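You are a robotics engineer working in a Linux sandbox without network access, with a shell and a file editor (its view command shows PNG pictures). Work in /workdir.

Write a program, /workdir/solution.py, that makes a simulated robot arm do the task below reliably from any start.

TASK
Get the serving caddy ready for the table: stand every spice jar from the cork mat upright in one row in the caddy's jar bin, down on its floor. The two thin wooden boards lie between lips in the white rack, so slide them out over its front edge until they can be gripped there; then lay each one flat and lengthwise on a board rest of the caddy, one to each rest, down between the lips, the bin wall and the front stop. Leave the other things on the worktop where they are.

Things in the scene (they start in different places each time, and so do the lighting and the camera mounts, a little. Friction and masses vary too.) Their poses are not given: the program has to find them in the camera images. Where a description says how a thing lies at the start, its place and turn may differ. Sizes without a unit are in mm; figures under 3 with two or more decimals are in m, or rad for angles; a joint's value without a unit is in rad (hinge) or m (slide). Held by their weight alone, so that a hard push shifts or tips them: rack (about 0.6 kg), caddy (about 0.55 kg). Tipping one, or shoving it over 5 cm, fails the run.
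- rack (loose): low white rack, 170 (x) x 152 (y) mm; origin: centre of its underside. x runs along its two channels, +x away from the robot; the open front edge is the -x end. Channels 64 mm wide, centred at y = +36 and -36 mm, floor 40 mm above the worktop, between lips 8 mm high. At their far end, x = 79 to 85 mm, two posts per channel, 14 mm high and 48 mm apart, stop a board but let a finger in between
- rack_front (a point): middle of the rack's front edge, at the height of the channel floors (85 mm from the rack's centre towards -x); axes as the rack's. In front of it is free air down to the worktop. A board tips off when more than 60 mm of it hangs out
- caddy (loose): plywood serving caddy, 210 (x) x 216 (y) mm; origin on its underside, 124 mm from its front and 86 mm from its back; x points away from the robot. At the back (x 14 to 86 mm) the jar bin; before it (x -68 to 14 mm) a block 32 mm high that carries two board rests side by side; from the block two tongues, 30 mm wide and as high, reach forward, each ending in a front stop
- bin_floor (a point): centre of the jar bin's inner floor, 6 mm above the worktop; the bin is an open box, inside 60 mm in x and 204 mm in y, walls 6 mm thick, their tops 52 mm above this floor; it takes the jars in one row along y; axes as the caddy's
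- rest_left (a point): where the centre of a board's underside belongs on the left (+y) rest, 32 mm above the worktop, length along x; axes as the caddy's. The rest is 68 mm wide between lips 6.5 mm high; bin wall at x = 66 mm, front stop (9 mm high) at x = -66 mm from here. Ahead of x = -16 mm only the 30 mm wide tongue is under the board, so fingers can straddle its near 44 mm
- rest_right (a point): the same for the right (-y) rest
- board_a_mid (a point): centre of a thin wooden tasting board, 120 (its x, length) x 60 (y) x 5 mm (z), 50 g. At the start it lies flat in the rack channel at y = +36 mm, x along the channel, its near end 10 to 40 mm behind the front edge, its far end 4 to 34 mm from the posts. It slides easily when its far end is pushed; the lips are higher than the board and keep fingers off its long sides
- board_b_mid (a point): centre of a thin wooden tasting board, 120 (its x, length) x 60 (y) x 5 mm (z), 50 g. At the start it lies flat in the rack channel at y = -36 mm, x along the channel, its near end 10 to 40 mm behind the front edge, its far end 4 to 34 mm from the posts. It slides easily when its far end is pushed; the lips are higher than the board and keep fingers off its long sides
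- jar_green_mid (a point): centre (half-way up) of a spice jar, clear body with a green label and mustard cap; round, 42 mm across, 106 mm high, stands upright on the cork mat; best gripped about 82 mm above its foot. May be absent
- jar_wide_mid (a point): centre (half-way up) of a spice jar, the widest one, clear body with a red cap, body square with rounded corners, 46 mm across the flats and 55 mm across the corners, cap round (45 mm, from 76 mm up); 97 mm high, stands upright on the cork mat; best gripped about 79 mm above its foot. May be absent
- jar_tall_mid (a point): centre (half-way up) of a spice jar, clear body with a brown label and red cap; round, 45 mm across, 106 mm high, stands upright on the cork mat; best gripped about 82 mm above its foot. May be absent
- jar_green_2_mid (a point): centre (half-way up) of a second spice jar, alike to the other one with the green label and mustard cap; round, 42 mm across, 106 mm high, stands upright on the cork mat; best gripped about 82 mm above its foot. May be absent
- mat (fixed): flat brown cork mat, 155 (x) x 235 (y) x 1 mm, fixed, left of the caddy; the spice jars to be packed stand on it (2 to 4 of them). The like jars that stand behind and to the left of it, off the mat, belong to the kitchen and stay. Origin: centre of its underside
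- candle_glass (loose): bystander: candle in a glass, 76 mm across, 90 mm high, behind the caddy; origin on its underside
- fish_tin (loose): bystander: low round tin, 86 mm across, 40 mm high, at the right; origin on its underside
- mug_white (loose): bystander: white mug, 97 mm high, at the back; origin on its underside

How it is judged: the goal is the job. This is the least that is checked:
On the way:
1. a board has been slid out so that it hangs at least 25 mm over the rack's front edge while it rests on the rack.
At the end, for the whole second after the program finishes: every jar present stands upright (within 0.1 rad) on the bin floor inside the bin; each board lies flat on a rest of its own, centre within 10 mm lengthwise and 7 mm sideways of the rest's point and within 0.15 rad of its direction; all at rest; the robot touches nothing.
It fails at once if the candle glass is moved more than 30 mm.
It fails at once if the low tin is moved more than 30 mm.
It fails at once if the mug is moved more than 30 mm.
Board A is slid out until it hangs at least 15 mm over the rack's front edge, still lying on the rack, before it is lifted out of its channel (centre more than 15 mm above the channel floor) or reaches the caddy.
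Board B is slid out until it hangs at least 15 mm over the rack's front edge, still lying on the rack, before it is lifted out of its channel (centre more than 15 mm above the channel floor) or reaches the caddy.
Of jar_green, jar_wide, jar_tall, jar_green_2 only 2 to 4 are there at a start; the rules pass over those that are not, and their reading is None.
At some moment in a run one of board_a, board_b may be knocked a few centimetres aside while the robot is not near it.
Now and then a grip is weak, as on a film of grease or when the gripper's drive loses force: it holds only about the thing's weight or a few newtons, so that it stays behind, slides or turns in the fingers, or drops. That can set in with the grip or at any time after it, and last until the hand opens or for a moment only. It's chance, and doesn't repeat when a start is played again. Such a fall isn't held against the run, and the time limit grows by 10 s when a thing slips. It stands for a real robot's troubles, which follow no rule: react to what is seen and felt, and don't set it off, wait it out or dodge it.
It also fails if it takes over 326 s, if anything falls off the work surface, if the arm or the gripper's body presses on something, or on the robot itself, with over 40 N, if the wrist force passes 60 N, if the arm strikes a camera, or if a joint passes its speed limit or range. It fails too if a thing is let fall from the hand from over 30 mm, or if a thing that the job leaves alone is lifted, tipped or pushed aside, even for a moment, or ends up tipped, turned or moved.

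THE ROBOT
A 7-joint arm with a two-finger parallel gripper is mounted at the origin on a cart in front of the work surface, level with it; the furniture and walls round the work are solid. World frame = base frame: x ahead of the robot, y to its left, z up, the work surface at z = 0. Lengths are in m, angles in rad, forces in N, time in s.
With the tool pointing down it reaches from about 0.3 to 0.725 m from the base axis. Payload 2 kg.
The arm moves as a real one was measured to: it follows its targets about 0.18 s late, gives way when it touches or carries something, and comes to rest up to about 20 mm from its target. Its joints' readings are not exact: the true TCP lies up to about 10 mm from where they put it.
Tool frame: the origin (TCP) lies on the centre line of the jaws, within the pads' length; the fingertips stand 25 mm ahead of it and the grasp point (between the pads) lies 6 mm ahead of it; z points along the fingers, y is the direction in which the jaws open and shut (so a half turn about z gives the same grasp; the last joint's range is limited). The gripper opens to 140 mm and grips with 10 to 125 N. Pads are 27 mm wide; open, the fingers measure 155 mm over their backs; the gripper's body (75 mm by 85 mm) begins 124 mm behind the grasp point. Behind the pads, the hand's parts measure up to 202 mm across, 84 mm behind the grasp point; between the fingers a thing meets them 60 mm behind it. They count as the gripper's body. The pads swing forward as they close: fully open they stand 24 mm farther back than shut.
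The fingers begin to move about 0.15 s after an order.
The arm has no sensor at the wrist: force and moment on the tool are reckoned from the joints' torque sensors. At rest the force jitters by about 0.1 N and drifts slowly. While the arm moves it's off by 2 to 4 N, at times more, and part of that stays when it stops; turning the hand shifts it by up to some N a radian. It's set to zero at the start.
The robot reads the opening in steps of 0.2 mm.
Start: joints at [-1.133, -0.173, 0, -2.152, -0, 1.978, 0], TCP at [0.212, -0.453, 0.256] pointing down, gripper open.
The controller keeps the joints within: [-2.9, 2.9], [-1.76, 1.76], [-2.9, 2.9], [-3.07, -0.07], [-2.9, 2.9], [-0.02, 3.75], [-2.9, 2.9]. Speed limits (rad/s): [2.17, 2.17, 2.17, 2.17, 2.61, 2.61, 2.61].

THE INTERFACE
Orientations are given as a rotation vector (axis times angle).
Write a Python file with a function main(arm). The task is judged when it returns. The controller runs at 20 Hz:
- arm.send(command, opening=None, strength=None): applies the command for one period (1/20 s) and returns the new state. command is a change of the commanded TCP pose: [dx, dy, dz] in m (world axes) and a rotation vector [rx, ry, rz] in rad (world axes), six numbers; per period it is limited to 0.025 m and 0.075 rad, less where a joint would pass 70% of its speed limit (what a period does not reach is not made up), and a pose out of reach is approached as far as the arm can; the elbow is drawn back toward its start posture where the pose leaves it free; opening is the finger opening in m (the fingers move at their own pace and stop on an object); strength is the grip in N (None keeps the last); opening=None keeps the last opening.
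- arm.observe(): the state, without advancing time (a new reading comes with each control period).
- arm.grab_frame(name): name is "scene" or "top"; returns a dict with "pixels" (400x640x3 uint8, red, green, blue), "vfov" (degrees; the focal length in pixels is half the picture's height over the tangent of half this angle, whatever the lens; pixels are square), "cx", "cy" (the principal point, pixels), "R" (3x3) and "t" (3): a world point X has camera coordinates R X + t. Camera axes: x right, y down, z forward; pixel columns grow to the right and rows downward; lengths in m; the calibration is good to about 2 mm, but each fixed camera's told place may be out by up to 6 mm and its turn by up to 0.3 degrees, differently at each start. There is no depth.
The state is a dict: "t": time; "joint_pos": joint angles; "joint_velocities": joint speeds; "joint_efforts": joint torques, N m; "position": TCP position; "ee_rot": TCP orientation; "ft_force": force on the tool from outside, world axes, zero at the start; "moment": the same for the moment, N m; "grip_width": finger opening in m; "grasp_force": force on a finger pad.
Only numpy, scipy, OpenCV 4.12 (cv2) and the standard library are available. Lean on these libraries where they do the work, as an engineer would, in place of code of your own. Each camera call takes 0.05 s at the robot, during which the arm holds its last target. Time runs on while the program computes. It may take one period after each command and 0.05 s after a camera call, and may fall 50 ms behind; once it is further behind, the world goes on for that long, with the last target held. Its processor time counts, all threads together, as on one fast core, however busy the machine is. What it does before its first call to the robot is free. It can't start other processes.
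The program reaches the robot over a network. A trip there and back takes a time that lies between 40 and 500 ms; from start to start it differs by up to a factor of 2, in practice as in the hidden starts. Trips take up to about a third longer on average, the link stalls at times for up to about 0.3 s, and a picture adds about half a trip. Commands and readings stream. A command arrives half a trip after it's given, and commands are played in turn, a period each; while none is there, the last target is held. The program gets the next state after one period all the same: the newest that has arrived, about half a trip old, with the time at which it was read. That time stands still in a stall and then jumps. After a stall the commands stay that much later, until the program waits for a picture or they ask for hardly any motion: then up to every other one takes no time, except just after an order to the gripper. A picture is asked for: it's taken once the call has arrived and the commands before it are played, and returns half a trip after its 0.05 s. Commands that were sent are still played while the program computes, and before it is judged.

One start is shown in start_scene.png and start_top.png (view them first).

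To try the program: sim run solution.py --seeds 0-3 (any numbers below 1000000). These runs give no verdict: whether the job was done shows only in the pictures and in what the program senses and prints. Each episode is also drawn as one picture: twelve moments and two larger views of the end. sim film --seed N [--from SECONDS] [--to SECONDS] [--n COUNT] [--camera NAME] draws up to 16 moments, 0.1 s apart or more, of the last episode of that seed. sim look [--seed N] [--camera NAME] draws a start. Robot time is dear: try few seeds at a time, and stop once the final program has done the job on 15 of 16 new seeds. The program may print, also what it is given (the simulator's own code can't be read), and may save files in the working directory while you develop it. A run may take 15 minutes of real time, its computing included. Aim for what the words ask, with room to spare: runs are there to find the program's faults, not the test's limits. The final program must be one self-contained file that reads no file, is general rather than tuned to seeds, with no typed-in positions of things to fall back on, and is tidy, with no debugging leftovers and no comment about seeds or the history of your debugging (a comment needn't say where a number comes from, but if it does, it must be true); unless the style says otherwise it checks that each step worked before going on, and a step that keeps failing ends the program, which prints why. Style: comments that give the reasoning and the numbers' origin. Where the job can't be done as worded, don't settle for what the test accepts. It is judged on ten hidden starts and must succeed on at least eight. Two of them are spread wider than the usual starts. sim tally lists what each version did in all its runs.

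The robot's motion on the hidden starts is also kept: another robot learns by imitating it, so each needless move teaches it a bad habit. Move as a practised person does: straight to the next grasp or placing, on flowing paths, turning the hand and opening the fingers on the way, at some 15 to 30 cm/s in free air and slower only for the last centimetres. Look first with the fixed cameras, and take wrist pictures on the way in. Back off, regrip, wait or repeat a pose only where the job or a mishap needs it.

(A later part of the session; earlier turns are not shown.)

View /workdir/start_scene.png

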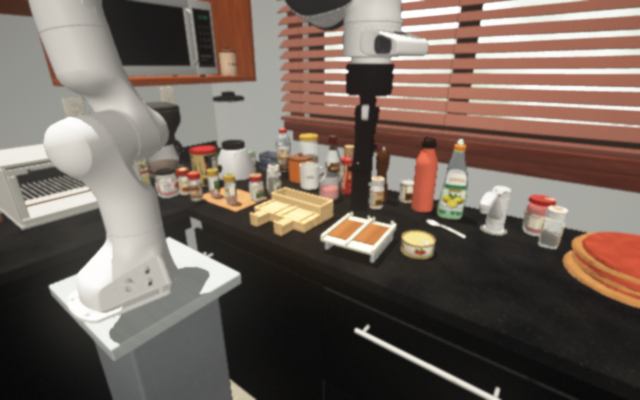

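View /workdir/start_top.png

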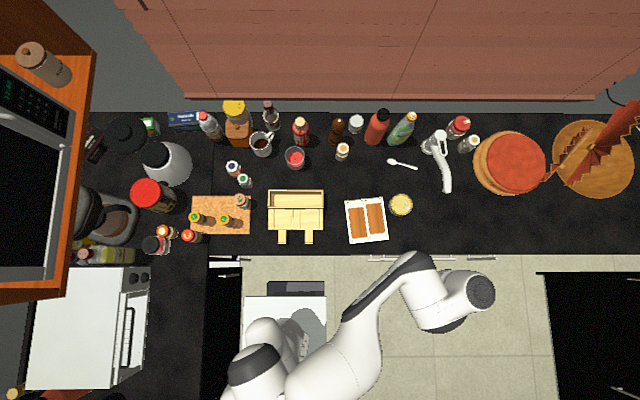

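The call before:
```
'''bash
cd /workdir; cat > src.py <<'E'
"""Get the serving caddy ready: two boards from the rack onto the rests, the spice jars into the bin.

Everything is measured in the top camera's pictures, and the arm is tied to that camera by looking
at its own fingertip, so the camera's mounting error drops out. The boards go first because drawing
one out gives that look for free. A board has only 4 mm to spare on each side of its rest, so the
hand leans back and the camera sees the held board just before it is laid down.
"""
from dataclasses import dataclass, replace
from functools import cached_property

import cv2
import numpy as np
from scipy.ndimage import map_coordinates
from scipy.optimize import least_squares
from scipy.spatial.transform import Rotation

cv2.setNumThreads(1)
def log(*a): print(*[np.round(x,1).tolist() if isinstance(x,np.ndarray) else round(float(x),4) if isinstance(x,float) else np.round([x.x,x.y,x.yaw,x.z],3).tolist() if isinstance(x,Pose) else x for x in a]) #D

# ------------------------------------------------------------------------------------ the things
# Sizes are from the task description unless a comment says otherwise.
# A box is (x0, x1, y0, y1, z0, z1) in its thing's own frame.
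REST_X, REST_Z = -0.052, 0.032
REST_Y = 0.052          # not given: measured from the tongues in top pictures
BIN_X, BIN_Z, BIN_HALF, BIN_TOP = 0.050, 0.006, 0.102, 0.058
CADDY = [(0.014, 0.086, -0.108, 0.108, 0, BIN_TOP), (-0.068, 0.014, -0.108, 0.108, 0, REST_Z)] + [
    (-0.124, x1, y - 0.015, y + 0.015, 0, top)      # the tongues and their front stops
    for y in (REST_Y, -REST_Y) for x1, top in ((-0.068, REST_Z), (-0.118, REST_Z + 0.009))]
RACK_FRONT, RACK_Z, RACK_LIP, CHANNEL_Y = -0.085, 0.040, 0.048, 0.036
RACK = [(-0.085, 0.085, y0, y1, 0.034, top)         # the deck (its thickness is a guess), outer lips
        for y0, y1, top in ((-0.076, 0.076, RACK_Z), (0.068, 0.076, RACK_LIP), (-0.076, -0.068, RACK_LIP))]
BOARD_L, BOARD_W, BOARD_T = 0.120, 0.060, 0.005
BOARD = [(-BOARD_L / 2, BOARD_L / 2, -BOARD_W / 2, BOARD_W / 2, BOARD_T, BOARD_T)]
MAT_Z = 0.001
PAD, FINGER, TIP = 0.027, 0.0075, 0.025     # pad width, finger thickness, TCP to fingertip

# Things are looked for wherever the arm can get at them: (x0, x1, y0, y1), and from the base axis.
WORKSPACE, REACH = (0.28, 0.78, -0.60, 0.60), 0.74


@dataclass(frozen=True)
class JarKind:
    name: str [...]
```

    # The reading trails the reference by about 0.3 s: 0.18 s of arm and a trip over the network.
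    LAGS = np.array([0.2, 0.25, 0.25, 0.3, 0.35, 0.4])
    GAIN = 1.5          # 1/s: well under 1 / lag, so the trim does not swing

    def __init__(self, arm):
        self.arm, self.state = arm, arm.observe()
        self.shift = np.zeros(3)        # camera minus arm, as far as it differs from start to start
        self.sent = (np.array(self.state["position"]), self.rotation)
        self.ref = np.r_[self.sent[0], self.rotation.as_euler("xyz")[2], 0.0]
        self.times, self.refs = [self.state["t"] - 1], [self.ref]
        self.trim, self.trimming, self.correction = np.zeros(6), np.ones(6), np.zeros(6)
        self.rubbing, self.pace = np.zeros(7), np.zeros(6)
        self.forces = [0.0]
        self.order, self.order_height = {}, 0.0
        self.held = None                # width of the thing being carried

    def offset(self, point):
        """Camera minus arm. In every practice start the fingertip was seen about 10 mm nearer the
        base, and felt about 5 mm lower, than the joints put it."""
        return self.shift + np.r_[-0.010 * point[:2] / np.linalg.norm(point[:2]), -0.005]

    @property
    def rotation(self):
        return Rotation.from_rotvec(self.state["ee_rot"])

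    @property
    def position(self):
        return self.state["position"] + self.offset(self.state["position"])

    @property
    def pose(self):
        _, pitch, yaw = self.rotation.as_euler("xyz")
        return np.r_[self.position, wrap(yaw, self.ref[3]), -pitch]

    @property
    def target(self):
        return moved(self.ref, self.offset(self.ref))

    @property
    def speed(self):
        return np.linalg.norm(jacobians(self.state["joint_pos"])[0][:3] @ self.state["joint_velocities"])

    @property
    def width(self):
        return self.state["grip_width"]

    def spot(self, spot):
        return self.position + self.rotation.apply(spot)

    def look(self):
        frame = self.arm.grab_frame("top")
        self.state = self.arm.observe()
        balls = arm_balls(self.state["joint_pos"], self.width)
        return View(frame, balls + np.r_[self.offset(self.ref), 0])

    def lead(self, tcp, inverse, flange):
        """How far the command must run ahead of the reference to overcome friction and inertia."""
        motion = twist(self.ref, self.refs[-1])
        elbow = (np.eye(7) - inverse @ tcp) @ self.state["joint_velocities"] * PERIOD
        # Within a few mrad each joint's friction swings over to oppose the way it is asked to turn.
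        wanted = inverse @ (motion + 2 * self.correction) + elbow
        self.rubbing = np.clip(self.rubbing + np.clip(wanted / 0.002, -0.7, 0.7), -1, 1)
        lead = tcp @ np.linalg.solve(JOINT_SPRING + flange.T @ FLANGE_SPRING @ flange, FRICTION * self.rubbing)
        # Mass over stiffness is about 0.008 s^2; without this the arm overshoots at each stop.
        change = 0.6 * (motion - self.pace)
        self.pace += change
        lead[:3] += 0.008 * np.clip(change[:3] / PERIOD ** 2, -1, 1)
        return lead

    def step(self):
        """Send the reference for one period. Returns the share of the step that the joints allowed."""
        tcp, flange = jacobians(self.state["joint_pos"])
        inverse = np.linalg.pinv(tcp)
        lead = self.trim + self.lead(tcp, inverse, flange)
        turned = Rotation.from_rotvec(lead[3:]) * attitude(*self.ref[3:])
        command = np.r_[self.ref[:3] + lead[:3] - self.sent[0], (turned * self.sent[1].inv()).as_rotvec()]
        share = 1 / max(1, np.linalg.norm(command[:3]) / 0.022, np.linalg.norm(command[3:]) / 0.07,
                        np.abs(inverse @ command / JOINT_STEP).max())
        command *= share
        self.sent = (self.sent[0] + command[:3], Rotation.from_rotvec(command[3:]) * self.sent[1])
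        before = self.state["t"]
        self.times.append(max(self.times[-1] + PERIOD, before))
        self.refs.append(self.ref)
        order = {}
        if self.position[2] > self.order_height:
            order, self.order = self.order, {}
        self.state = self.arm.send(command, **order)
        if self.state["t"] > before:    # in a stall of the link the same reading comes again
            self.forces.append(self.state["ft_force"][2])
            self.adjust_trim()
        if self.held and self.width < self.held - 0.006:
            self.held = None
            raise Mishap("the thing slipped from the fingers")
        return share

    def expected(self, t):
        index = np.searchsorted(self.times, t - self.LAGS + PERIOD / 2, "right") - 1
        return np.mean([self.refs[max(i, 0)] for i in index], axis=0)

    def adjust_trim(self):
        """Integrate what is left between the arm and where it should be by now."""
        now, soon = self.expected(self.state["t"]), self.expected(self.state["t"] + 0.1)
        scale = np.array([1, 1, 1, 0.25, 0.25, 0.25])       # turns count at about the hand's length
        error = scale * np.r_[now[:3] - self.state["position"],
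                              (attitude(*now[3:]) * self.rotation.inv()).as_rotvec()]
        speed = scale * twist(soon, now) / 0.1
        # The lag varies, so an error along the path means little, and so does any error at speed.
        error -= speed * (error @ speed) / (speed @ speed + 0.012 ** 2)
        gain = self.GAIN / (1 + (speed @ speed) / 0.06 ** 2)
        self.correction = gain * PERIOD * np.clip(error, -0.01, 0.01) * self.trimming / scale
        self.trim = np.clip(self.trim + self.correction, -0.04 / scale, 0.04 / scale)

    def move(self, *legs, until=None):
        """Flow through the legs (pose, speed, corner radius). True if until() cut the move short."""
        poses, along, speeds = plan_path(self.ref, [(moved(p, -self.offset(p)), v, r) for p, v, r in legs])
        s = speed = 0.0
        while s < along[-1]:
            speed = min(speed + ACCELERATION * PERIOD, np.interp(s + speed * PERIOD / 2, along, speeds))
            s += speed * PERIOD
            self.ref = np.array([np.interp(s, along, column) for column in poses.T])
            speed *= max(self.step(), 0.75)
            if until and until():
                return True
        return False

    def wait(self, done, limit):
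        """Hold the reference until done(), or for 'limit' seconds at most."""
        for _ in range(round(limit / PERIOD)):
            if done():
                return True
            self.step()
        return done()

    def arrive(self, sideways, height, speed=1.0):
        """Let the arm catch up with the reference to within these distances and this speed."""
        def there(slack=0.0):
            error = self.pose - self.target
            return (np.hypot(*error[:2]) < sideways + slack and abs(error[2]) < height + slack
                    and np.abs(error[3:]).max() < 0.01 + 4 * (sideways + slack) and self.speed < speed + slack * 5)
        if not self.wait(there, 1.5) and not self.wait(lambda: there(0.004), 1.5):
            raise Mishap("the arm is held back from its target")

    def lower(self, *legs):
        """Go down along the legs until something bears the hand. True if something did."""
        start = len(self.forces) - 1

        def level():
            # The reading drifts, so it is compared with what it was a little earlier in this descent.
            earlier = self.forces[start:][-20:]
            return np.median(earlier[:max(2, len(earlier) // 2)])

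        def bears(base):
            return np.mean(self.forces[-2:]) - base > 2.5

        self.trimming[2] = 0
        try:
            while self.move(*legs, until=lambda: bears(level())) or self.wait(lambda: bears(level()), 0.25):
                # A real touch keeps bearing; a jolt of the reading is gone in 0.15 s.
                base = level()
                if not self.wait(lambda: not bears(base), 0.15):
                    return True
                legs = [leg for leg in legs if leg[0][2] < self.target[2] - 0.001] or legs[-1:]
            return False
        finally:
            self.trimming[2] = 1

    def relax(self):
        """Take the reference back up to where the hand is, so that it stops pressing."""
        self.ref = at_height(self.ref, max(self.ref[2], self.state["position"][2]))
        self.refs[-12:] = [at_height(ref, self.ref[2]) for ref in self.refs[-12:]]

    def fingers(self, opening, above=-1.0):
        """Order the fingers with the next command, or as soon as the TCP is above a height."""
        # 40 N holds the heaviest jar many times over.
        self.order, self.order_height = {"opening": opening, "strength": 40}, above

    def grip(self, width, meanwhile=None):
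        """Shut the fingers on a thing of about this width; meanwhile() runs while they close."""
        opening, widths = self.width, []

        def stopped():
            widths.append((self.state["t"], self.width))
            steady = [t for t, w in widths if abs(w - self.width) < 0.0005]
            return self.state["t"] - steady[0] > 0.07 and self.width < opening - 0.004

        self.trimming[:] = 0
        self.fingers(0.0)
        self.step()
        if meanwhile:
            meanwhile()
        self.wait(stopped, 1.5)
        self.trimming[:] = 1
        log(f"[{self.state['t']:.1f}]", 'gripped', self.width, self.state['grasp_force'], (self.pose - self.target) * 1e3) #D
        # The pads give about 2 mm; the square jar is up to 9 mm wider across its corners.
        if not -0.007 < self.width - width < 0.009:
            self.release(opening)
            raise Mishap("the fingers did not close on the thing")
        self.held = self.width

    def release(self, opening):
        self.held, shut = None, self.width
        self.relax()
        self.fingers(opening)
        if not self.wait(lambda: self.width > min(shut + 0.003, opening - 0.002), 1.5):
            raise Mishap("the fingers do not open")


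# --------------------------------------------------------------------------------------- the job
OVERHANG = 0.045        # room for a pad beside the board, and 15 mm short of tipping it
HOLD = 0.017            # pads' middle from the board's end: well within the 44 mm that can be straddled
BOARD_SPOT, JAR_SPOT = (0, 0, 0.007), (0, 0, 0.006)     # where things are held, in the tool frame
HEEL = (-PAD / 2, 0, TIP)                               # lowest corner of the leaning fingertip
JAR_OPENING = 0.072     # 13 mm to spare on each side of the widest jar
OVER_JARS = 0.130       # clears the jars, even in the bin, and the mug and candle, by 18 mm or more
TRIES = 6               # mishaps in a run before the job is given up


class GiveUp(Exception):
    """The job cannot be finished."""


class Job:
    def __init__(self, arm):
        self.hand = Hand(arm)
        self.first = self.view = self.hand.look()
        self.calibrated = False
        self.boards = []                # poses of the boards that are not in the hand
        self.jars, self.row = [], []    # jars still to be packed; jars in the bin
        self.bin_error = np.zeros(3)    # how far jars end up from where they are put
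        self.last_jar = None            # where the last one was meant to go
        self.sure = True                # whether the pictures agree with all of the above
        self.survey()
        self.kinds = [jar.kind for jar in self.jars + self.row]
        if len(self.kinds) < 2:
            raise GiveUp("fewer than two spice jars can be seen")

    def log(self, *a): log(f"[{self.hand.state['t']:.1f}]", *a) #D
    # ---- what is where
    def survey(self):
        """Find everything afresh in the latest picture, which the arm must be clear of."""
        view = self.view
        self.caddy, caddy_fit = find_fixture(view, CADDY, plywood)
        self.rack, rack_fit = find_fixture(view, RACK, rack_colour)
        # Jars and boards hide up to a third of the caddy's outline.
        if min(caddy_fit, rack_fit) < 0.5:
            raise GiveUp("the caddy or the rack cannot be made out")
        self.boards = self.find_boards(view)
        self.jars = [self.grounded(view, jar) for jar in find_jars(view, WORKSPACE, MAT_Z)]
        self.row, self.last_jar, self.sure = [], None, True
        # A jar in the bin stays there if it leaves room to its left for all the others.
        for jar in sorted(filter(self.in_bin, self.jars), key=self.along_bin):
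            others = [j for j in self.jars if j is not jar]
            room = BIN_HALF - self.along_bin(jar) - jar.kind.width / 2
            if not all(map(self.in_bin, others)) and room < sum(j.kind.width + 0.002 for j in others):
                break
            self.row.append(jar)
            self.jars = others
        self.log('survey', self.caddy, self.rack, caddy_fit, rack_fit, *self.boards, [(j.kind.name, j.foot.round(3).tolist()) for j in self.jars], len(self.row)) #D

    def find_boards(self, view):
        guesses = [board_in_channel(view, self.rack, side) for side in (1, -1)] + self.rests
        boards = [board for guess in guesses if guess and (board := fit_board(view, guess))]
        if len(boards) < 2:
            # A stray board. The mat and other orange things do not count unless they look different now.
            changed = ramp(cv2.blur(np.abs(view.rgb - self.first.rgb).max(-1), (2, 2)), 18, 35)
            scenery = self.first.wood.copy()
            view.blank(scenery, self.rack.world(grid((-0.1, 0.1), (-0.09, 0.09), RACK_Z)))
            image = view.wood * np.maximum(changed, 1 - scenery)
            for _ in range(2 - len(boards)):
                for board in boards:
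                    view.blank(image, board.world(grid((-0.06, 0.06), (-0.03, 0.03), BOARD_T)))
                rough = match_shape(view.plan(image, REST_Z, WORKSPACE, 0.004), BOARD, 0.004,
                                    np.arange(-1.55, 1.6, 0.1))
                z = self.support(rough.world(grid((-0.025, 0.025), (-0.015, 0.015))))
                x, y, _ = view.onto([rough.x, rough.y, REST_Z], z + BOARD_T)
                board = fit_board(view, Pose(x, y, rough.yaw, z), image)
                if board is None:
                    raise GiveUp("a board cannot be found lying flat")
                boards.append(board)
        return boards

    def support(self, points):
        """Height of the highest thing under some points; in the rack that is taken to be a lip."""
        return max(height_over(CADDY, self.caddy, points).max(),
                   RACK_LIP * height_over(RACK, self.rack, points).any())

    def grounded(self, view, jar):
        """The jar with its foot on what it stands on, which the cap's place in the picture depends on."""
        z = BIN_Z if self.in_bin(jar) else max(self.support(jar.foot), MAT_Z)
        up = np.array([0, 0, jar.kind.height])
        return replace(jar, foot=view.onto(jar.foot + up, z + jar.kind.height) - up)

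    def in_bin(self, jar):
        x, y, _ = self.caddy.local(jar.foot)
        return abs(x - BIN_X) < 0.013 and abs(y) < BIN_HALF - jar.kind.width / 2 + 0.004

    def along_bin(self, jar):
        return self.caddy.local(jar.foot)[1]

    @property
    def rests(self):
        return [self.caddy.child(REST_X, side * REST_Y, REST_Z) for side in (1, -1)]

    @staticmethod
    def laid(board, rest):
        """Whether a board is down in a rest: 6 mm of play lengthwise, 4 mm at the lips' two ends.

        Boards pushed against the stop or a lip read up to 2.5 and 1.5 mm more than that.
        """
        x, y, _ = rest.local(board.origin)
        skew = wrap(board.yaw - rest.yaw, period=np.pi)
        return -0.009 < x < 0.0075 and max(abs(y - 0.016 * skew), abs(y + 0.06 * skew)) < 0.0056

    def in_channel(self, board):
        """The side (+1 or -1) of the channel that a board lies in, or 0."""
        x, y, _ = self.rack.local(board.origin)
        straight = abs(wrap(board.yaw - self.rack.yaw, period=np.pi)) < 0.08
        return int(np.sign(y)) if straight and abs(x) < 0.09 and abs(abs(y) - CHANNEL_Y) < 0.006 else 0

    def overhang(self, board):
        return RACK_FRONT - self.rack.local(board.origin)[0] + BOARD_L / 2

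    def look(self):
        """Take a picture in passing and bring whatever shows in it up to date."""
        view = self.view = self.hand.look()
        sides = [self.in_channel(board) for board in self.boards]
        caddy, share = fit_outline(view, view.bright, CADDY, self.caddy, (0.010, 0.004))
        # With part of it hidden a fit is a little worse than the first, so it counts only if it differs.
        if share > 0.6 and np.linalg.norm(caddy.origin - self.caddy.origin) > 0.0015:
            self.log('CADDY moved', caddy, share) #D
            self.caddy = caddy
        rack, share = fit_outline(view, view.bright, RACK, self.rack, (0.012, 0.004))
        if share > 0.6:
            self.rack = rack
        for i, (board, side) in enumerate(zip(self.boards, sides)):
            if view.visible(board.world(grid((-0.04, 0.04), (-0.02, 0.02)))).all():
                guess = board_in_channel(view, self.rack, side) if side else board
                seen = guess and fit_board(view, guess)
                self.boards[i] = seen or board
                self.sure &= seen is not None
        if self.row and view.visible(self.caddy.world(grid([BIN_X], (-0.09, 0, 0.09), 0.11))).all():
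            area = square_about(self.caddy.world([BIN_X, 0, 0]), 0.14)
            row = sorted(filter(self.in_bin, find_jars(view, area, BIN_Z)), key=self.along_bin)
            if len(row) != len(self.row):
                self.sure = False
            else:
                self.row = row
                if self.last_jar is not None:
                    self.log('jar error', (row[-1].foot - self.last_jar) * 1e3) #D
                    self.bin_error += 0.7 * np.clip(row[-1].foot - self.last_jar, -0.006, 0.006)
            self.last_jar = None
        if not self.sure: self.log('UNSURE') #D
        return view

    # ---- boards
    def travel(self, goal, height, speed=FAST):
        """Legs that rise to a height, cross over and come down to a pose."""
        start = self.hand.target
        if start[2] > height:
            return (at_height(goal, height), speed, 0.035), (goal, BRISK, 0)
        # The hand turns only once it is well up.
        return ((at_height(start, height), speed, min(0.03, (height - start[2]) * 0.4)),
                (at_height(goal, height), speed, 0.03), (goal, BRISK, 0))

    def clear_height(self, goal):
        """TCP height for crossing to a pose: above the bin's walls, or above jars if any are near."""
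        way = np.linspace(self.hand.target[:2], goal[:2], 20)
        near = any(np.linalg.norm(way - jar.foot[:2], axis=1).min() < 0.075 + 0.06 * bool(self.hand.held)
                   for jar in self.jars + self.row)
        return max(OVER_JARS + 0.03 if near else BIN_TOP + 0.037, goal[2] + 0.012)

    def slide_out(self, board):
        """Press a board with the shut fingertips and draw it out over the rack's front edge.

        The pads hold the wood better than the rack does, and the board's whole face is a far
        easier target than its 5 mm end for an arm that is not yet tied to the camera.
        """
        hand, rack, side = self.hand, self.rack, self.in_channel(board)
        spot = board.origin + rack.turn([0.01, 0, BOARD_T])
        # Leaning roughly towards the base, 0.28 rad more than the line of sight, keeps the hand's
        # body and the forearm from hiding the fingertip.
        yaw = np.arctan2(spot[1], spot[0]) + 0.2
        sight = Pose(0, 0, yaw).local(spot - self.view.eye)
        last = spot + rack.turn([self.overhang(board) - OVERHANG, 0, TIP])
        touch = hand_pose(spot, yaw, min(np.arctan2(sight[0], -sight[2]) + 0.28, lean_limit(last, yaw)), HEEL)
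        hand.fingers(0.0, above=0.07)
        hand.move(*self.travel(raised(touch, 0.012), max(self.clear_height(touch), touch[2] + 0.045)))
        if not hand.lower((raised(touch, -0.022), 0.03, 0)):
            raise Mishap("there was no board under the fingertip")
        hand.trimming[:] = 0
        try:
            view = self.look()
            if side:
                hand.shift[2] += spot[2] - hand.spot(HEEL)[2]
                board = board_in_channel(view, self.rack, side)
                if board is None or not 0.02 < board.local(hand.spot(HEEL))[0] + BOARD_L / 2 < 0.115:
                    raise Mishap("the board is no longer under the fingertip")
            shift = find_fingertip(view, hand.position, hand.rotation)
            if shift is not None:
                hand.shift[:2] += shift / (2 if self.calibrated else 1)
                self.calibrated = True
            if not self.calibrated:
                raise Mishap("the fingertip cannot be seen")
            self.log('touch', hand.shift * 1e3, (hand.pose - hand.target) * 1e3, hand.state['ft_force']) #D
            self.draw(OVERHANG - self.overhang(board))
        finally:
            hand.trimming[:] = 1
        return replace(board, **dict(zip("xy", board.origin + rack.turn([self.overhang(board) - OVERHANG, 0, 0]))))

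    def draw(self, way):
        """Draw the fingertip this far towards the rack's front, pressing with about 5 N."""
        hand, rack = self.hand, self.rack
        start = rack.local(hand.spot(HEEL))[0]
        # The arm gives about 0.6 N/mm, so it also trails its reference by up to 20 mm here.
        hand.ref = np.r_[hand.state["position"] - [0, 0, 0.010], hand.ref[3:]]
        hand.refs[-12:] = [hand.ref] * len(hand.refs[-12:])

        def out():
            # At the final speed the arm goes on for another 8 mm after this is read.
            return start - rack.local(hand.spot(HEEL))[0] > way - 0.008

        hand.move((moved(hand.target, rack.turn([min(0.005 - way, 0), 0, 0])), 0.10, 0),
                  (moved(hand.target, rack.turn([-way - 0.035, 0, 0])), 0.035, 0), until=out) or hand.wait(out, 0.5)
        self.log('drawn', way, start - rack.local(hand.spot(HEEL))[0], (hand.pose - hand.target) * 1e3, hand.state['ft_force']) #D
        # Take up the slack first, or the fingertip would flick the board on as it lifts.
        hand.ref = np.r_[hand.state["position"] + rack.turn([-0.007, 0, 0]), hand.ref[3:]]
        hand.refs[-12:] = [hand.ref] * len(hand.refs[-12:])

    def free_end(self, board):
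        """The board's pose turned so that its -x end is the one that the fingers can best get at."""
        def cost(pose):
            fingers = pose.world(grid(HOLD - BOARD_L / 2 + np.array([-0.014, 0, 0.016]), (-0.05, -0.035, 0.035, 0.05)))
            # Joint 7 cannot turn the hand further clockwise than about 2.2 rad.
            return max(self.support(fingers) - pose.z, -0.005) + 0.002 * abs(pose.yaw) + (pose.yaw < -2.0)
        yaw = wrap(board.yaw, period=np.pi)
        return min((replace(board, yaw=wrap(yaw + turn)) for turn in (0, np.pi)), key=cost)

    def pick_board(self, board, rest):
        """Grip a board across one end. Returns the hand's lean and the board's pose in the hand."""
        hand = self.hand
        on_rack = self.in_channel(board)
        board = self.free_end(board)

        def hold(pose):
            return pose.world([HOLD - BOARD_L / 2, 0, BOARD_T / 2])

        # 0.35 rad of lean shows the camera the far half of the board.
        lean = min(0.35, lean_limit(hold(board), board.yaw), lean_limit(hold(rest), rest.yaw))
        above = raised(hand_pose(hold(board), board.yaw, lean, BOARD_SPOT), 0.032)
        if np.linalg.norm(hand.target[:2] - above[:2]) < 0.11 and hand.width < 0.01:
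            # Straight from drawing it out: the fingers open once they are above the rack's lips.
            height = hand.target[2] + 0.02
            hand.fingers(0.095, above=hand.position[2] + 0.005)
            hand.move(*self.travel(above, height, BRISK))
        else:
            hand.fingers(0.095, above=0.09)
            hand.move(*self.travel(above, self.clear_height(above)))
        view = self.look()
        guess = board_in_channel(view, self.rack, on_rack) if on_rack else board
        seen = guess and fit_board(view, guess)
        if on_rack:
            self.log('overhang', seen and self.overhang(seen), self.rack, (hand.pose - hand.target) * 1e3) #D
            if not seen or not 0.036 < self.overhang(seen) < 0.06:
                raise Mishap("the board does not hang out far enough to be gripped")
            board = replace(seen, yaw=(seen.yaw + self.rack.yaw) / 2)
        grasp = hand_pose(hold(board), board.yaw, lean, BOARD_SPOT)
        hand.move((raised(grasp, 0.026), BRISK, 0))
        hand.arrive(0.007, 0.02)
        hand.wait(lambda: hand.width > 0.09, 1.0)
        if on_rack:
            hand.move((grasp, 0.09, 0))
            hand.arrive(0.004, 0.006)
        elif hand.lower((raised(grasp, -0.006), SLOW, 0)):
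            # The tips are on what the board lies on; they swing 6 mm forward as they close.
            hand.relax()
            hand.move((raised(hand.target, 0.004), SLOW, 0))
        hand.grip(BOARD_W)
        x, _, z = board.local(hand.spot(BOARD_SPOT))
        return hand.pose[4], Pose(-x, 0, 0, -z)

    def lay_board(self, rest_index, lean, in_hand, known_height):
        """Carry the held board over a rest, see how it sits there, and lay it down."""
        hand = self.hand

        def place():
            rest = self.rests[rest_index]
            yaw = rest.yaw - in_hand.yaw
            return hand_pose(rest.origin - Pose(0, 0, yaw).turn(in_hand.origin), yaw, lean, BOARD_SPOT)

        def hover():
            # Above the lips and the stop, and 8 mm short, so that the far end is clear of the bin wall.
            return moved(place(), self.caddy.turn([-0.008, 0, 0.020 if known_height else 0.032]))

        if np.linalg.norm(hand.target[:2] - hover()[:2]) < 0.03:
            hand.move((at_height(hand.target, hover()[2]), BRISK, 0.005), (hover(), BRISK, 0))
        else:
            hand.move(*self.travel(hover(), self.clear_height(hover())))
        for again in (False, True):
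            hand.arrive(0.006, 0.006, speed=0.02)
            view = self.look()
            x, y, z = hand.spot(BOARD_SPOT)
            frame = Pose(x, y, hand.pose[3], z)
            guess = frame.child(*in_hand.origin)
            seen = fit_board(view, guess)
            if seen:
                # Half the board shows, so its turn is only half believed; what counts is the place
                # of the part that goes between the lips, whose middle is 22 mm beyond the board's.
                skew = (seen.yaw - frame.yaw) / 2
                x, y, z = frame.local(seen.world([0.022, 0, 0]))
                in_hand = Pose(x - 0.022, y - 0.022 * skew, skew, z)
            self.log('hover', (hand.pose - hand.target) * 1e3, 'miss', seen and guess.local(seen.world([0.022,0,0])) * 1e3-[22,0,0], seen and seen.yaw - guess.yaw) #D
            hand.move((raised(place(), 0.014), 0.06, 0))
            hand.arrive(0.0022, 0.02)
            self.log('gate', (hand.pose - hand.target) * 1e3) #D
            touched = hand.lower((raised(place(), -0.002 if known_height else -0.015), SLOW, 0))
            self.log('down', touched, (hand.pose - place()) * 1e3) #D
            # A lip stops it 6.5 mm early. A board that has sagged in the fingers does that too, and
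            # drops flat when let go, so one more try is enough.
            if again or not (seen and known_height and touched and hand.pose[2] - place()[2] > 0.004):
                break
            hand.relax()
            hand.move((hover(), 0.08, 0))
        hand.release(0.082)
        self.boards.append(self.rests[rest_index])

    def move_board(self, board, rest_index):
        self.boards.remove(board)
        if height_over(RACK, self.rack, board.origin).any() and self.overhang(board) < 0.038:
            board = self.slide_out(board)
        known_height = bool(self.in_channel(board))
        self.lay_board(rest_index, *self.pick_board(board, self.rests[rest_index]), known_height)

    def rest_blocked(self, rest):
        """Whether a jar on the worktop stands where the knuckles (154 mm across) go at this rest."""
        spots = [rest.local(jar.foot) for jar in self.jars]
        return any(np.hypot(max(abs(x + 0.065) - 0.03, 0), max(abs(y) - 0.077, 0)) < 0.035 for x, y, _ in spots)

    # ---- jars
    @cached_property
    def clutter(self):
        """Pixels of the first picture that show neither worktop, mat, caddy nor a jar of the job."""
        view = self.first
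        r, g, b = cv2.split(view.rgb)
        wooden = (g > 0.68 * r) & (g < 1.03 * r) & (b > 0.35 * r) & (b < 0.85 * r)
        image = np.float32((view.rgb.max(-1) > 85) & ~wooden)
        for jar in self.jars + self.row:
            view.blank(image, np.vstack([jar.foot + grid(*[(-0.03, 0.03)] * 2, z) for z in (0, jar.kind.height)]))
        return image

    def jar_yaw(self, jar):
        """The cost and the turn of the hand that grips a jar with most room and least turning."""
        square = self.caddy.yaw + np.pi / 2     # jaws across the bin; this way joint 7 is in mid-range
        if jar.kind.square:
            # Gripped on its flats it has 7 mm to spare on each side in the bin, on its corners 2.5.
            turns = [wrap(jar.flats - square + k * np.pi / 2, period=np.pi) for k in (0, 1)]
        else:
            turns = np.linspace(-np.pi / 2, np.pi / 2, 13)
        sides = np.array([-1, 1])[:, None]
        fingers = grid((-PAD / 2, 0, PAD / 2), (sides * (JAR_OPENING / 2 + np.array([0, 0.012]))).ravel(), 0.08)
        # The knuckles begin 70 mm up the fingers and reach 35 mm further out (from scene pictures).
        knuckles = grid((-0.028, 0, 0.028), (sides * np.array([0.03, 0.055, 0.08])).ravel(), 0.15)

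        def cost(turn):
            frame = Pose(*jar.foot[:2], square + turn, jar.foot[2])
            tips = frame.world(fingers)
            room = min([np.linalg.norm(tips[:, :2] - j.foot[:2], axis=1).min() - j.kind.width * 0.6
                        for j in self.jars + self.row if j is not jar], default=1)
            return (0.1 * abs(turn) + 100 * max(0.008 - room, 0) + 2 * self.first.sample(self.clutter, tips).mean()
                    + self.first.sample(self.clutter, frame.world(knuckles)).mean())

        return min((cost(turn), square + turn) for turn in turns)

    def slot(self, jar):
        """Where along the bin a jar goes, and how far to the left of that it is lowered in.

        The row is filled from the right, so that no jar is carried over another, and gaps are kept
        small enough to leave the last jar a double share of the room.
        """
        edge = max([self.along_bin(j) + j.kind.width / 2 for j in self.row], default=-BIN_HALF)
        spare = BIN_HALF - edge - jar.kind.width - sum(j.kind.width for j in self.jars)
        gap = spare / (len(self.jars) + (3 if self.jars and spare < 0.04 else 2))
        return edge + gap + jar.kind.width / 2, max(0.010 - gap, 0) if self.jars else 0

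    def move_jar(self):
        hand = self.hand
        # Nearest the caddy first, unless it is hemmed in; a jar that is in the bin's way goes before all.
        jar = min(self.jars, key=lambda j: self.jar_yaw(j)[0] + self.along_bin(j) - 9 * self.in_bin(j))
        kind, yaw = jar.kind, self.jar_yaw(jar)[1]
        self.jars.remove(jar)
        grasp = hand_pose(jar.foot + [0, 0, kind.grip], yaw, 0, JAR_SPOT)
        above = raised(grasp, kind.height - kind.grip + 0.03)       # fingertips 11 mm over the cap
        hand.fingers(JAR_OPENING, above=OVER_JARS + 0.01)
        hand.move(*self.travel(above, max(OVER_JARS + 0.035, above[2] + 0.02)))
        hand.arrive(0.006, 0.035)
        hand.move((grasp, BRISK, 0))
        hand.arrive(0.004, 0.009)
        self.log(kind.name, 'at grasp', (hand.pose - hand.target) * 1e3, 'yaw', yaw - self.caddy.yaw - np.pi/2) #D
        hand.grip(kind.width, meanwhile=self.look)
        foot = hand.rotation.inv().apply(jar.foot - hand.position) * [1, 0, 1]      # the jaws centre it
        y, sidestep = self.slot(jar)
        goal = self.caddy.world([BIN_X, y, BIN_Z])
        place = hand_pose(goal - self.bin_error, self.caddy.yaw + np.pi / 2, hand.pose[4], foot)
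        entry = moved(place, self.caddy.turn([0, sidestep, 0]))
        rim = BIN_TOP - BIN_Z
        # Beside a neighbour it must be in line before it sinks below that jar's cap.
        gate = raised(entry, 0.116 if self.row and self.along_bin(self.row[-1]) > y - 0.062 else rim + 0.012)
        hand.move(*self.travel(gate, place[2] + OVER_JARS))
        hand.arrive(0.004, 0.04)
        self.log('gate', (hand.pose - hand.target) * 1e3, hand.width) #D
        for last in (False, True):
            touched = hand.lower((raised(entry, rim - 0.012), BRISK, 0.01), (raised(place, 0.01), 0.11, 0),
                                 (raised(place, -0.002), SLOW, 0))
            self.log('down', touched, (hand.pose - place) * 1e3, 'y', y, sidestep) #D
            # A jar that has slid in the fingers meets the floor early, but by less than the rim's height.
            if not touched or hand.pose[2] - place[2] < rim - 0.008:
                break
            if last:
                raise Mishap("the jar does not go into the bin")
            # It stands on the rim or on its neighbour. The hand has given way towards the free side.
            hand.relax()
            give = np.clip((hand.pose - entry)[:2] * 2, -0.005, 0.005)
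            entry = moved(entry, np.r_[give, 0])
            hand.move((at_height(entry, hand.target[2] + 0.012), 0.08, 0))
            hand.arrive(0.002, 0.01)
        hand.release(kind.width + 0.018)
        self.row.append(replace(jar, foot=goal))
        self.last_jar = goal

    # ---- the whole job
    def next_step(self):
        """Move one thing to where it belongs. False if nothing is left to move."""
        astray = [b for b in self.boards if not any(self.laid(b, rest) for rest in self.rests)]
        free = [i for i, rest in enumerate(self.rests) if not any(self.laid(b, rest) for b in self.boards)]
        if astray:
            # A board that is in the way goes first: one on the caddy, then the one further out.
            board = max(astray, key=lambda b: (not self.in_channel(b), self.overhang(b) > 0, b.y))
            nearby = [i for i in free if np.linalg.norm(self.rests[i].origin - board.origin) < 0.05]
            usable = [i for i in nearby or free if not self.rest_blocked(self.rests[i])]
            if usable:
                self.move_board(board, usable[0])
                return True
        if self.jars:
            self.move_jar()
        return bool(astray or self.jars or self.last_jar is not None)

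    def stand_back(self, park):
        """Rise, move to a place (x, y) out of the camera's way and take a picture."""
        hand = self.hand
        goal = np.r_[park, 0.2, np.clip(hand.target[3], -0.5, 1.8), 0]
        hand.move(*self.travel(goal, goal[2]))
        hand.wait(lambda: np.linalg.norm(hand.position - goal[:3]) < 0.03, 1.0)
        self.view = hand.look()

    def empty_hand(self):
        """After a mishap, set down whatever is still between the fingers."""
        hand = self.hand
        hand.held, hand.order = None, {}
        hand.relax()
        opening = hand.width
        hand.wait(lambda: hand.width < 0.002, 0.4)
        if 0.002 < hand.width <= opening + 0.001 and hand.state["grasp_force"] > 3:
            hand.lower((at_height(hand.target, TIP), 0.06, 0))
            hand.release(hand.width + 0.025)

    def run(self):
        troubles = []
        while len(troubles) < TRIES:
            try:
                while self.sure and self.work_left():
                    self.next_step()
                    troubles += []
                if self.sure:
                    self.stand_back(self.caddy.world([-0.06, 0.26, 0])[:2])
                    self.survey()
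                    if not self.work_left() and len(self.row) == len(self.kinds):
                        return
                raise Mishap("things are not where they were left")
            except Mishap as mishap:
                troubles.append(str(mishap))
                print(f"{self.hand.state['t']:.1f} s: {mishap}")
                if self.view is not None:
                    self.empty_hand()
                    self.stand_back((0.24, np.copysign(0.22, self.hand.position[1] + 0.1)))
                    self.survey()
                if len(self.jars + self.row) < len(self.kinds):
                    raise GiveUp("a jar has fallen over")
        raise GiveUp("steps keep failing: " + "; ".join(troubles))

    def work_left(self):
        return bool(self.jars) or not all(any(self.laid(b, rest) for b in self.boards) for rest in self.rests)

    def report(self):
        boards = [rest.local(b.origin)[:2] for rest in self.rests for b in self.boards if self.laid(b, rest)]
        jars = [self.caddy.local(jar.foot)[:2] - [BIN_X, 0] for jar in self.row]
        print("Done. Boards from their rests' points (mm):", np.round(np.array(boards) * 1e3, 1).tolist(),
              "Jars from the bin's middle (mm):", np.round(np.array(jars) * 1e3).tolist())


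def main(arm):
    try:
        job = Job(arm)
        job.run()
        job.report()
    except GiveUp as reason:
        print("Stopped:", reason)
E
cat src.py rec.py > dev.py; sim run dev.py --seeds 5-6 | cut -c1-330;  sim run dev.py --seeds 9 | cut -c1-330
```

```text
seed 5: ran (52.37 s, 0.25 s of it while the program computed)
  peaks (forces smoothed over 0.04 s; joint_speed as a share of its limit): {'wrist_N': 11.55, 'joint_speed': 0.57}
  printed:
    [0.2] survey [0.557, -0.023, -0.189, 0.0] [0.476, -0.298, -0.086, 0.0] 0.9702 0.9968 [0.466, -0.262, -0.091, 0.04] [0.465, -0.333, -0.105, 0.04] [('tall', [0.501, 0.221, 0.001]), ('green', [0.37, 0.223, 0.001]), ('green', [0.61, 0.341, 0.001])] 0
       tip contrast 0.7626
    [3.5] touch [1.0, 3.0, 0.4] [8.2, -2.3, 11.6, 6.0, 24.1] [-4.5, -1.0, 4.1]
    [4.9] drawn 0.063 0.0552 [26.3, -2.4, 9.5, 3.6, 18.9] [-0.1, 0.3, 3.9]
    [6.2] overhang 0.0479 [0.477, -0.298, -0.086, 0.0] [3.5, -2.6, 1.9, -17.7, -7.1]
    [7.6] gripped 0.058 40.6026 [-3.6, 1.7, -2.4, 8.6, -14.1]
    [10.4] hover [3.0, 1.8, -0.9, -5.0, -3.1] miss [7.6, 3.7, 0.0] 0.0269
    [11.1] gate [0.6, 1.7, -0.1, -0.7, -1.3]
    [12.2] down False [2.2, 2.2, -0.2, -2.6, 3.8]
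       tip contrast 0.7832
    [16.4] touch [1.0, 3.0, 0.1] [3.6, -4.2, 12.3, 0.1, 18.0] [-4.1, -0.4, 4.0]
    [17.6] drawn 0.063 0.0566 [21.2, -3.5, 9.6, 2.4, 17.6] [-0.3, 0.4, 2.0]
    [19.0] overhang 0.0474 [0.475, -0.3, -0.091, 0.0] [2.0, -1.8, 4.4, -13.2, -1.9]
    [20.9] gripped 0.0582 39.6416 [4.1, -1.4, 0.7, 3.4, 2.9]
    [23.5] hover [0.8, -2.4, -0.3, -4.1, -3.7] miss [11.1, 3.2, 0.0] 0.0287
    [24.0] gate [2.2, -0.2, -0.1, -0.3, -3.9]
    [24.8] down True [-0.5, -0.4, 1.6, -0.1, 5.6]
    [28.8] green at grasp [0.2, -0.2, 5.6, 7.9, -3.0] yaw 0.0
    [29.4] gripped 0.0397 39.4952 [1.4, 0.7, -1.1, 6.1, 0.3]
    [32.0] gate [-3.4, 1.6, 22.1, 1.4, 3.1] 0.0397
    [33.1] down True [1.4, 0.1, 2.5, 3.4, 0.6] y -0.0622 0
    [36.3] tall at grasp [-1.3, 0.3, 5.1, -2.2, -1.1] yaw 0.0
    [36.6] jar error [2.9, 0.9, 0.0]
    [36.9] gripped 0.043 39.5537 [0.5, 1.3, -0.2, -1.9, 0.9]
    [39.2] gate [-3.5, 1.0, -3.5, -0.5, 0.4] 0.043
    [40.7] down False [2.0, -0.7, 1.8, 2.8, -1.2] y 0.0009 0
    [44.5] green at grasp [3.0, -2.3, 2.9, -6.8, -4.7] yaw 0.0
    [44.8] jar error [0.8, -1.8, 0.0]
    [45.0] gripped 0.0397 39.9866 [0.6, 0.0, 0.7, -6.0, 2.9]
    [47.4] gate [0.8, 3.0, 28.0, 0.2, 0.7] 0.0397
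    [48.6] down True [-0.5, 1.5, 0.3, 2.6, -0.5] y 0.0619 0
    [50.9] survey [0.558, -0.024, -0.185, 0.0] [0.475, -0.301, -0.067, 0.0] 0.6179 0.9903 [0.514, 0.037, -0.186, 0.032] [0.491, -0.066, -0.155, 0.032] [] 3
    Done. Boards from their rests' points (mm): [[-2.8, -0.6], [-6.0, -1.6]] Jars from the bin's middle (mm): [[2.0, -61.0], [0.0, -1.0], [-2.0, 64.0]]
    KEY 47850
seed 6: ran (60.18 s, 0.26 s of it while the program computed)
  peaks (forces smoothed over 0.04 s; joint_speed as a share of its limit): {'wrist_N': 9.25, 'joint_speed': 0.51}
  printed:
    [0.2] survey [0.493, -0.051, -0.07, 0.0] [0.439, -0.307, -0.047, 0.0] 0.9909 0.9832 [0.446, -0.272, -0.052, 0.04] [0.448, -0.344, -0.031, 0.04] [('wide', [0.428, 0.275, 0.001]), ('tall', [0.398, 0.152, 0.001]), ('green', [0.395, 0.346, 0.001]), ('green', [0.5, 0.14, 0.001])] 0
       tip contrast 0.4995
    [3.3] touch [4.0, 0.0, 0.4] [4.9, -2.0, 7.1, 2.9, 13.2] [-3.4, 0.9, 5.0]
    [4.7] drawn 0.078 0.0706 [23.7, -3.8, 9.3, 3.9, 21.3] [-1.1, 0.4, 4.4]
    [6.2] overhang 0.045 [0.438, -0.31, -0.032, 0.0] [4.3, -0.6, 2.4, -14.7, 0.8]
    [7.7] gripped 0.0582 40.2201 [-1.9, -0.0, -2.0, 3.0, -10.2]
    [10.5] hover [1.5, 2.7, -1.0, -4.2, -1.0] miss [5.4, 4.2, 0.0] 0.0476
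    [10.9] gate [1.3, 1.0, 2.8, 3.8, 4.6]
    [11.7] down True [1.0, -1.9, 1.5, -6.4, 4.2]
       tip contrast 0.5525
    [15.3] touch [4.0, -0.5, 0.1] [6.3, 0.4, 9.4, 1.3, 13.1] [-2.1, 1.8, 4.2]
    [16.7] drawn 0.078 0.0708 [21.9, -1.6, 9.4, 0.9, 15.6] [0.3, 1.7, 4.4]
    [18.4] overhang 0.0427 [0.436, -0.314, -0.028, 0.0] [4.7, -0.9, 6.1, -17.6, 7.4]
    [19.8] gripped 0.0582 39.6164 [-0.9, 0.3, -1.1, 5.1, -7.0]
    [22.2] hover [-1.9, -0.4, -1.0, -2.6, -5.6] miss [-1.3, 1.8, 0.0] 0.0692
    [22.8] gate [-2.2, 0.0, 1.0, 0.4, -1.1]
    [23.6] down True [1.3, 1.7, 0.6, 0.8, 0.3]
    [27.6] tall at grasp [0.3, -0.7, 8.2, 6.1, -2.5] yaw 0.0
    [28.1] gripped 0.043 39.5837 [1.0, 0.8, -1.1, 5.7, -0.3]
    [30.5] gate [-2.5, 2.4, 24.6, 2.0, 2.1] 0.043
    [31.7] down True [0.6, 0.6, 2.0, 2.2, 2.4] y -0.0747 0.0052
    [34.8] green at grasp [-0.7, -0.5, 8.3, -5.6, -0.7] yaw -0.7854
    [35.1] jar error [3.6, -0.5, 0.0]
    [35.4] gripped 0.0397 39.4532 [-0.3, 0.0, 0.3, -4.5, -2.6]
    [37.5] gate [-2.1, 1.2, 1.6, -20.0, -1.2] 0.0397
    [39.2] down True [1.2, 0.1, 1.5, 3.8, 1.8] y -0.0266 0.0051
    [43.0] green at grasp [0.7, 0.8, 8.3, -2.0, -2.2] yaw 0.0
    [43.3] jar error [0.1, 1.9, 0.0]
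    [43.6] gripped 0.0397 39.5199 [0.9, 1.9, 0.5, -1.1, 0.3]
    [46.5] gate [-3.0, 0.7, -2.9, -1.0, -4.8] 0.0397
    [48.0] down False [2.7, -1.3, 5.6, 0.7, 3.9] y 0.0217 0.0056
    [51.7] wide at grasp [-1.7, 1.6, 8.0, -12.0, -4.0] yaw -0.6102
    [52.2] jar error [0.5, -0.7, 0.0]
    [52.4] gripped 0.0435 40.636 [0.6, 1.7, -0.5, -5.9, 1.3]
    [55.0] gate [-2.9, 1.3, -3.8, -2.1, 0.1] 0.0435
    [56.5] down True [1.5, 0.6, 1.8, 3.5, 2.3] y 0.0721 0
    [58.7] survey [0.493, -0.052, -0.068, 0.0] [0.435, -0.315, -0.019, 0.0] 0.8109 0.9888 [0.446, 0.008, -0.074, 0.032] [0.443, -0.097, -0.052, 0.032] [] 4
    Done. Boards from their rests' points (mm): [[0.2, 3.9], [4.7, 2.9]] Jars from the bin's middle (mm): [[3.0, -75.0], [-0.0, -25.0], [1.0, 21.0], [0.0, 77.0]]
    KEY 36675
seed 5 drawn, picture: /workdir/pics/film_34_5.png
seed 6 drawn, picture: /workdir/pics/film_34_6.png
2 run
seed 9: ran (40.84 s, 0.21 s of it while the program computed)
  peaks (forces smoothed over 0.04 s; joint_speed as a share of its limit): {'wrist_N': 9.79, 'joint_speed': 0.48}
  printed:
    [0.2] survey [0.5, 0.061, 0.16, 0.0] [0.476, -0.235, 0.109, 0.0] 0.8349 0.9832 [0.458, -0.202, 0.108, 0.04] [0.467, -0.273, 0.107, 0.04] [('tall', [0.534, 0.256, 0.001]), ('green', [0.478, 0.218, 0.001])] 0
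       tip contrast 0.7329
    [3.6] touch [9.0, 4.0, 0.6] [5.7, -0.5, 8.4, 2.0, 15.5] [-3.2, 3.8, 4.6]
    [4.8] drawn 0.057 0.0502 [23.8, -1.2, 9.5, 3.7, 20.6] [1.2, 2.1, 6.0]
    [6.3] overhang 0.0411 [0.474, -0.24, 0.132, 0.0] [3.4, -2.2, 2.5, -15.5, -4.1]
    [7.6] gripped 0.0582 39.9141 [-2.6, 0.2, -2.8, 3.9, -10.6]
    [10.5] hover [1.2, 5.4, -1.2, -7.0, -1.0] miss [2.8, 1.3, 0.0] 0.0469
    [10.9] gate [-0.4, 1.9, 2.9, 3.7, 4.8]
    [11.7] down True [1.9, -1.1, 0.5, -1.5, 1.9]
       tip contrast 0.7253
    [15.5] touch [9.0, 4.0, 0.3] [6.6, -1.5, 9.4, 4.4, 17.9] [-1.1, 1.8, 2.7]
    [16.6] drawn 0.058 0.05 [22.7, 1.7, 9.5, 3.8, 17.4] [0.4, 1.9, 3.6]
    [18.3] overhang 0.0458 [0.474, -0.24, 0.136, 0.0] [4.2, 0.5, 4.9, -14.1, 2.6]
    [19.7] gripped 0.058 40.9602 [-3.0, -0.8, -0.9, 0.1, -6.6]
    [22.2] hover [-0.3, -0.8, -0.2, -4.0, -4.7] miss [-1.2, 1.9, 0.0] 0.0284
    [22.7] gate [-1.8, -0.1, 2.4, 0.8, 1.8]
    [23.5] down True [0.4, 0.2, 0.8, -0.8, 1.2]
    [26.9] green at grasp [2.5, 0.5, 7.6, 4.4, -1.8] yaw -0.5236
    [27.4] gripped 0.0397 39.4298 [2.4, 1.7, -0.3, 6.6, -0.2]
    [29.5] gate [1.5, 0.1, 21.8, -5.7, 2.7] 0.0397
    [30.6] down False [0.9, -0.6, 1.3, 2.7, -0.7] y -0.042 0
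    [33.4] tall at grasp [0.5, 1.7, 7.5, -1.8, 0.5] yaw 0.0
    [33.7] jar error [3.3, -1.5, 0.0]
    [34.0] gripped 0.043 39.6299 [1.2, 2.3, -0.5, -1.7, 1.8]
    [35.7] gate [2.2, 1.1, 27.8, -2.6, -0.2] 0.043
    [37.0] down False [-0.5, 0.0, 0.7, -0.5, -0.6] y 0.0395 0
    [39.4] survey [0.501, 0.06, 0.179, 0.0] [0.473, -0.241, 0.145, 0.0] 0.6177 0.9916 [0.442, 0.104, 0.166, 0.032] [0.451, 0.003, 0.122, 0.032] [] 2
    Done. Boards from their rests' points (mm): [[1.9, 1.4], [-7.4, 4.3]] Jars from the bin's middle (mm): [[1.0, -44.0], [-1.0, 40.0]]
    KEY 10357
seed 9 drawn, picture: /workdir/pics/film_35_9.png
1 run
```

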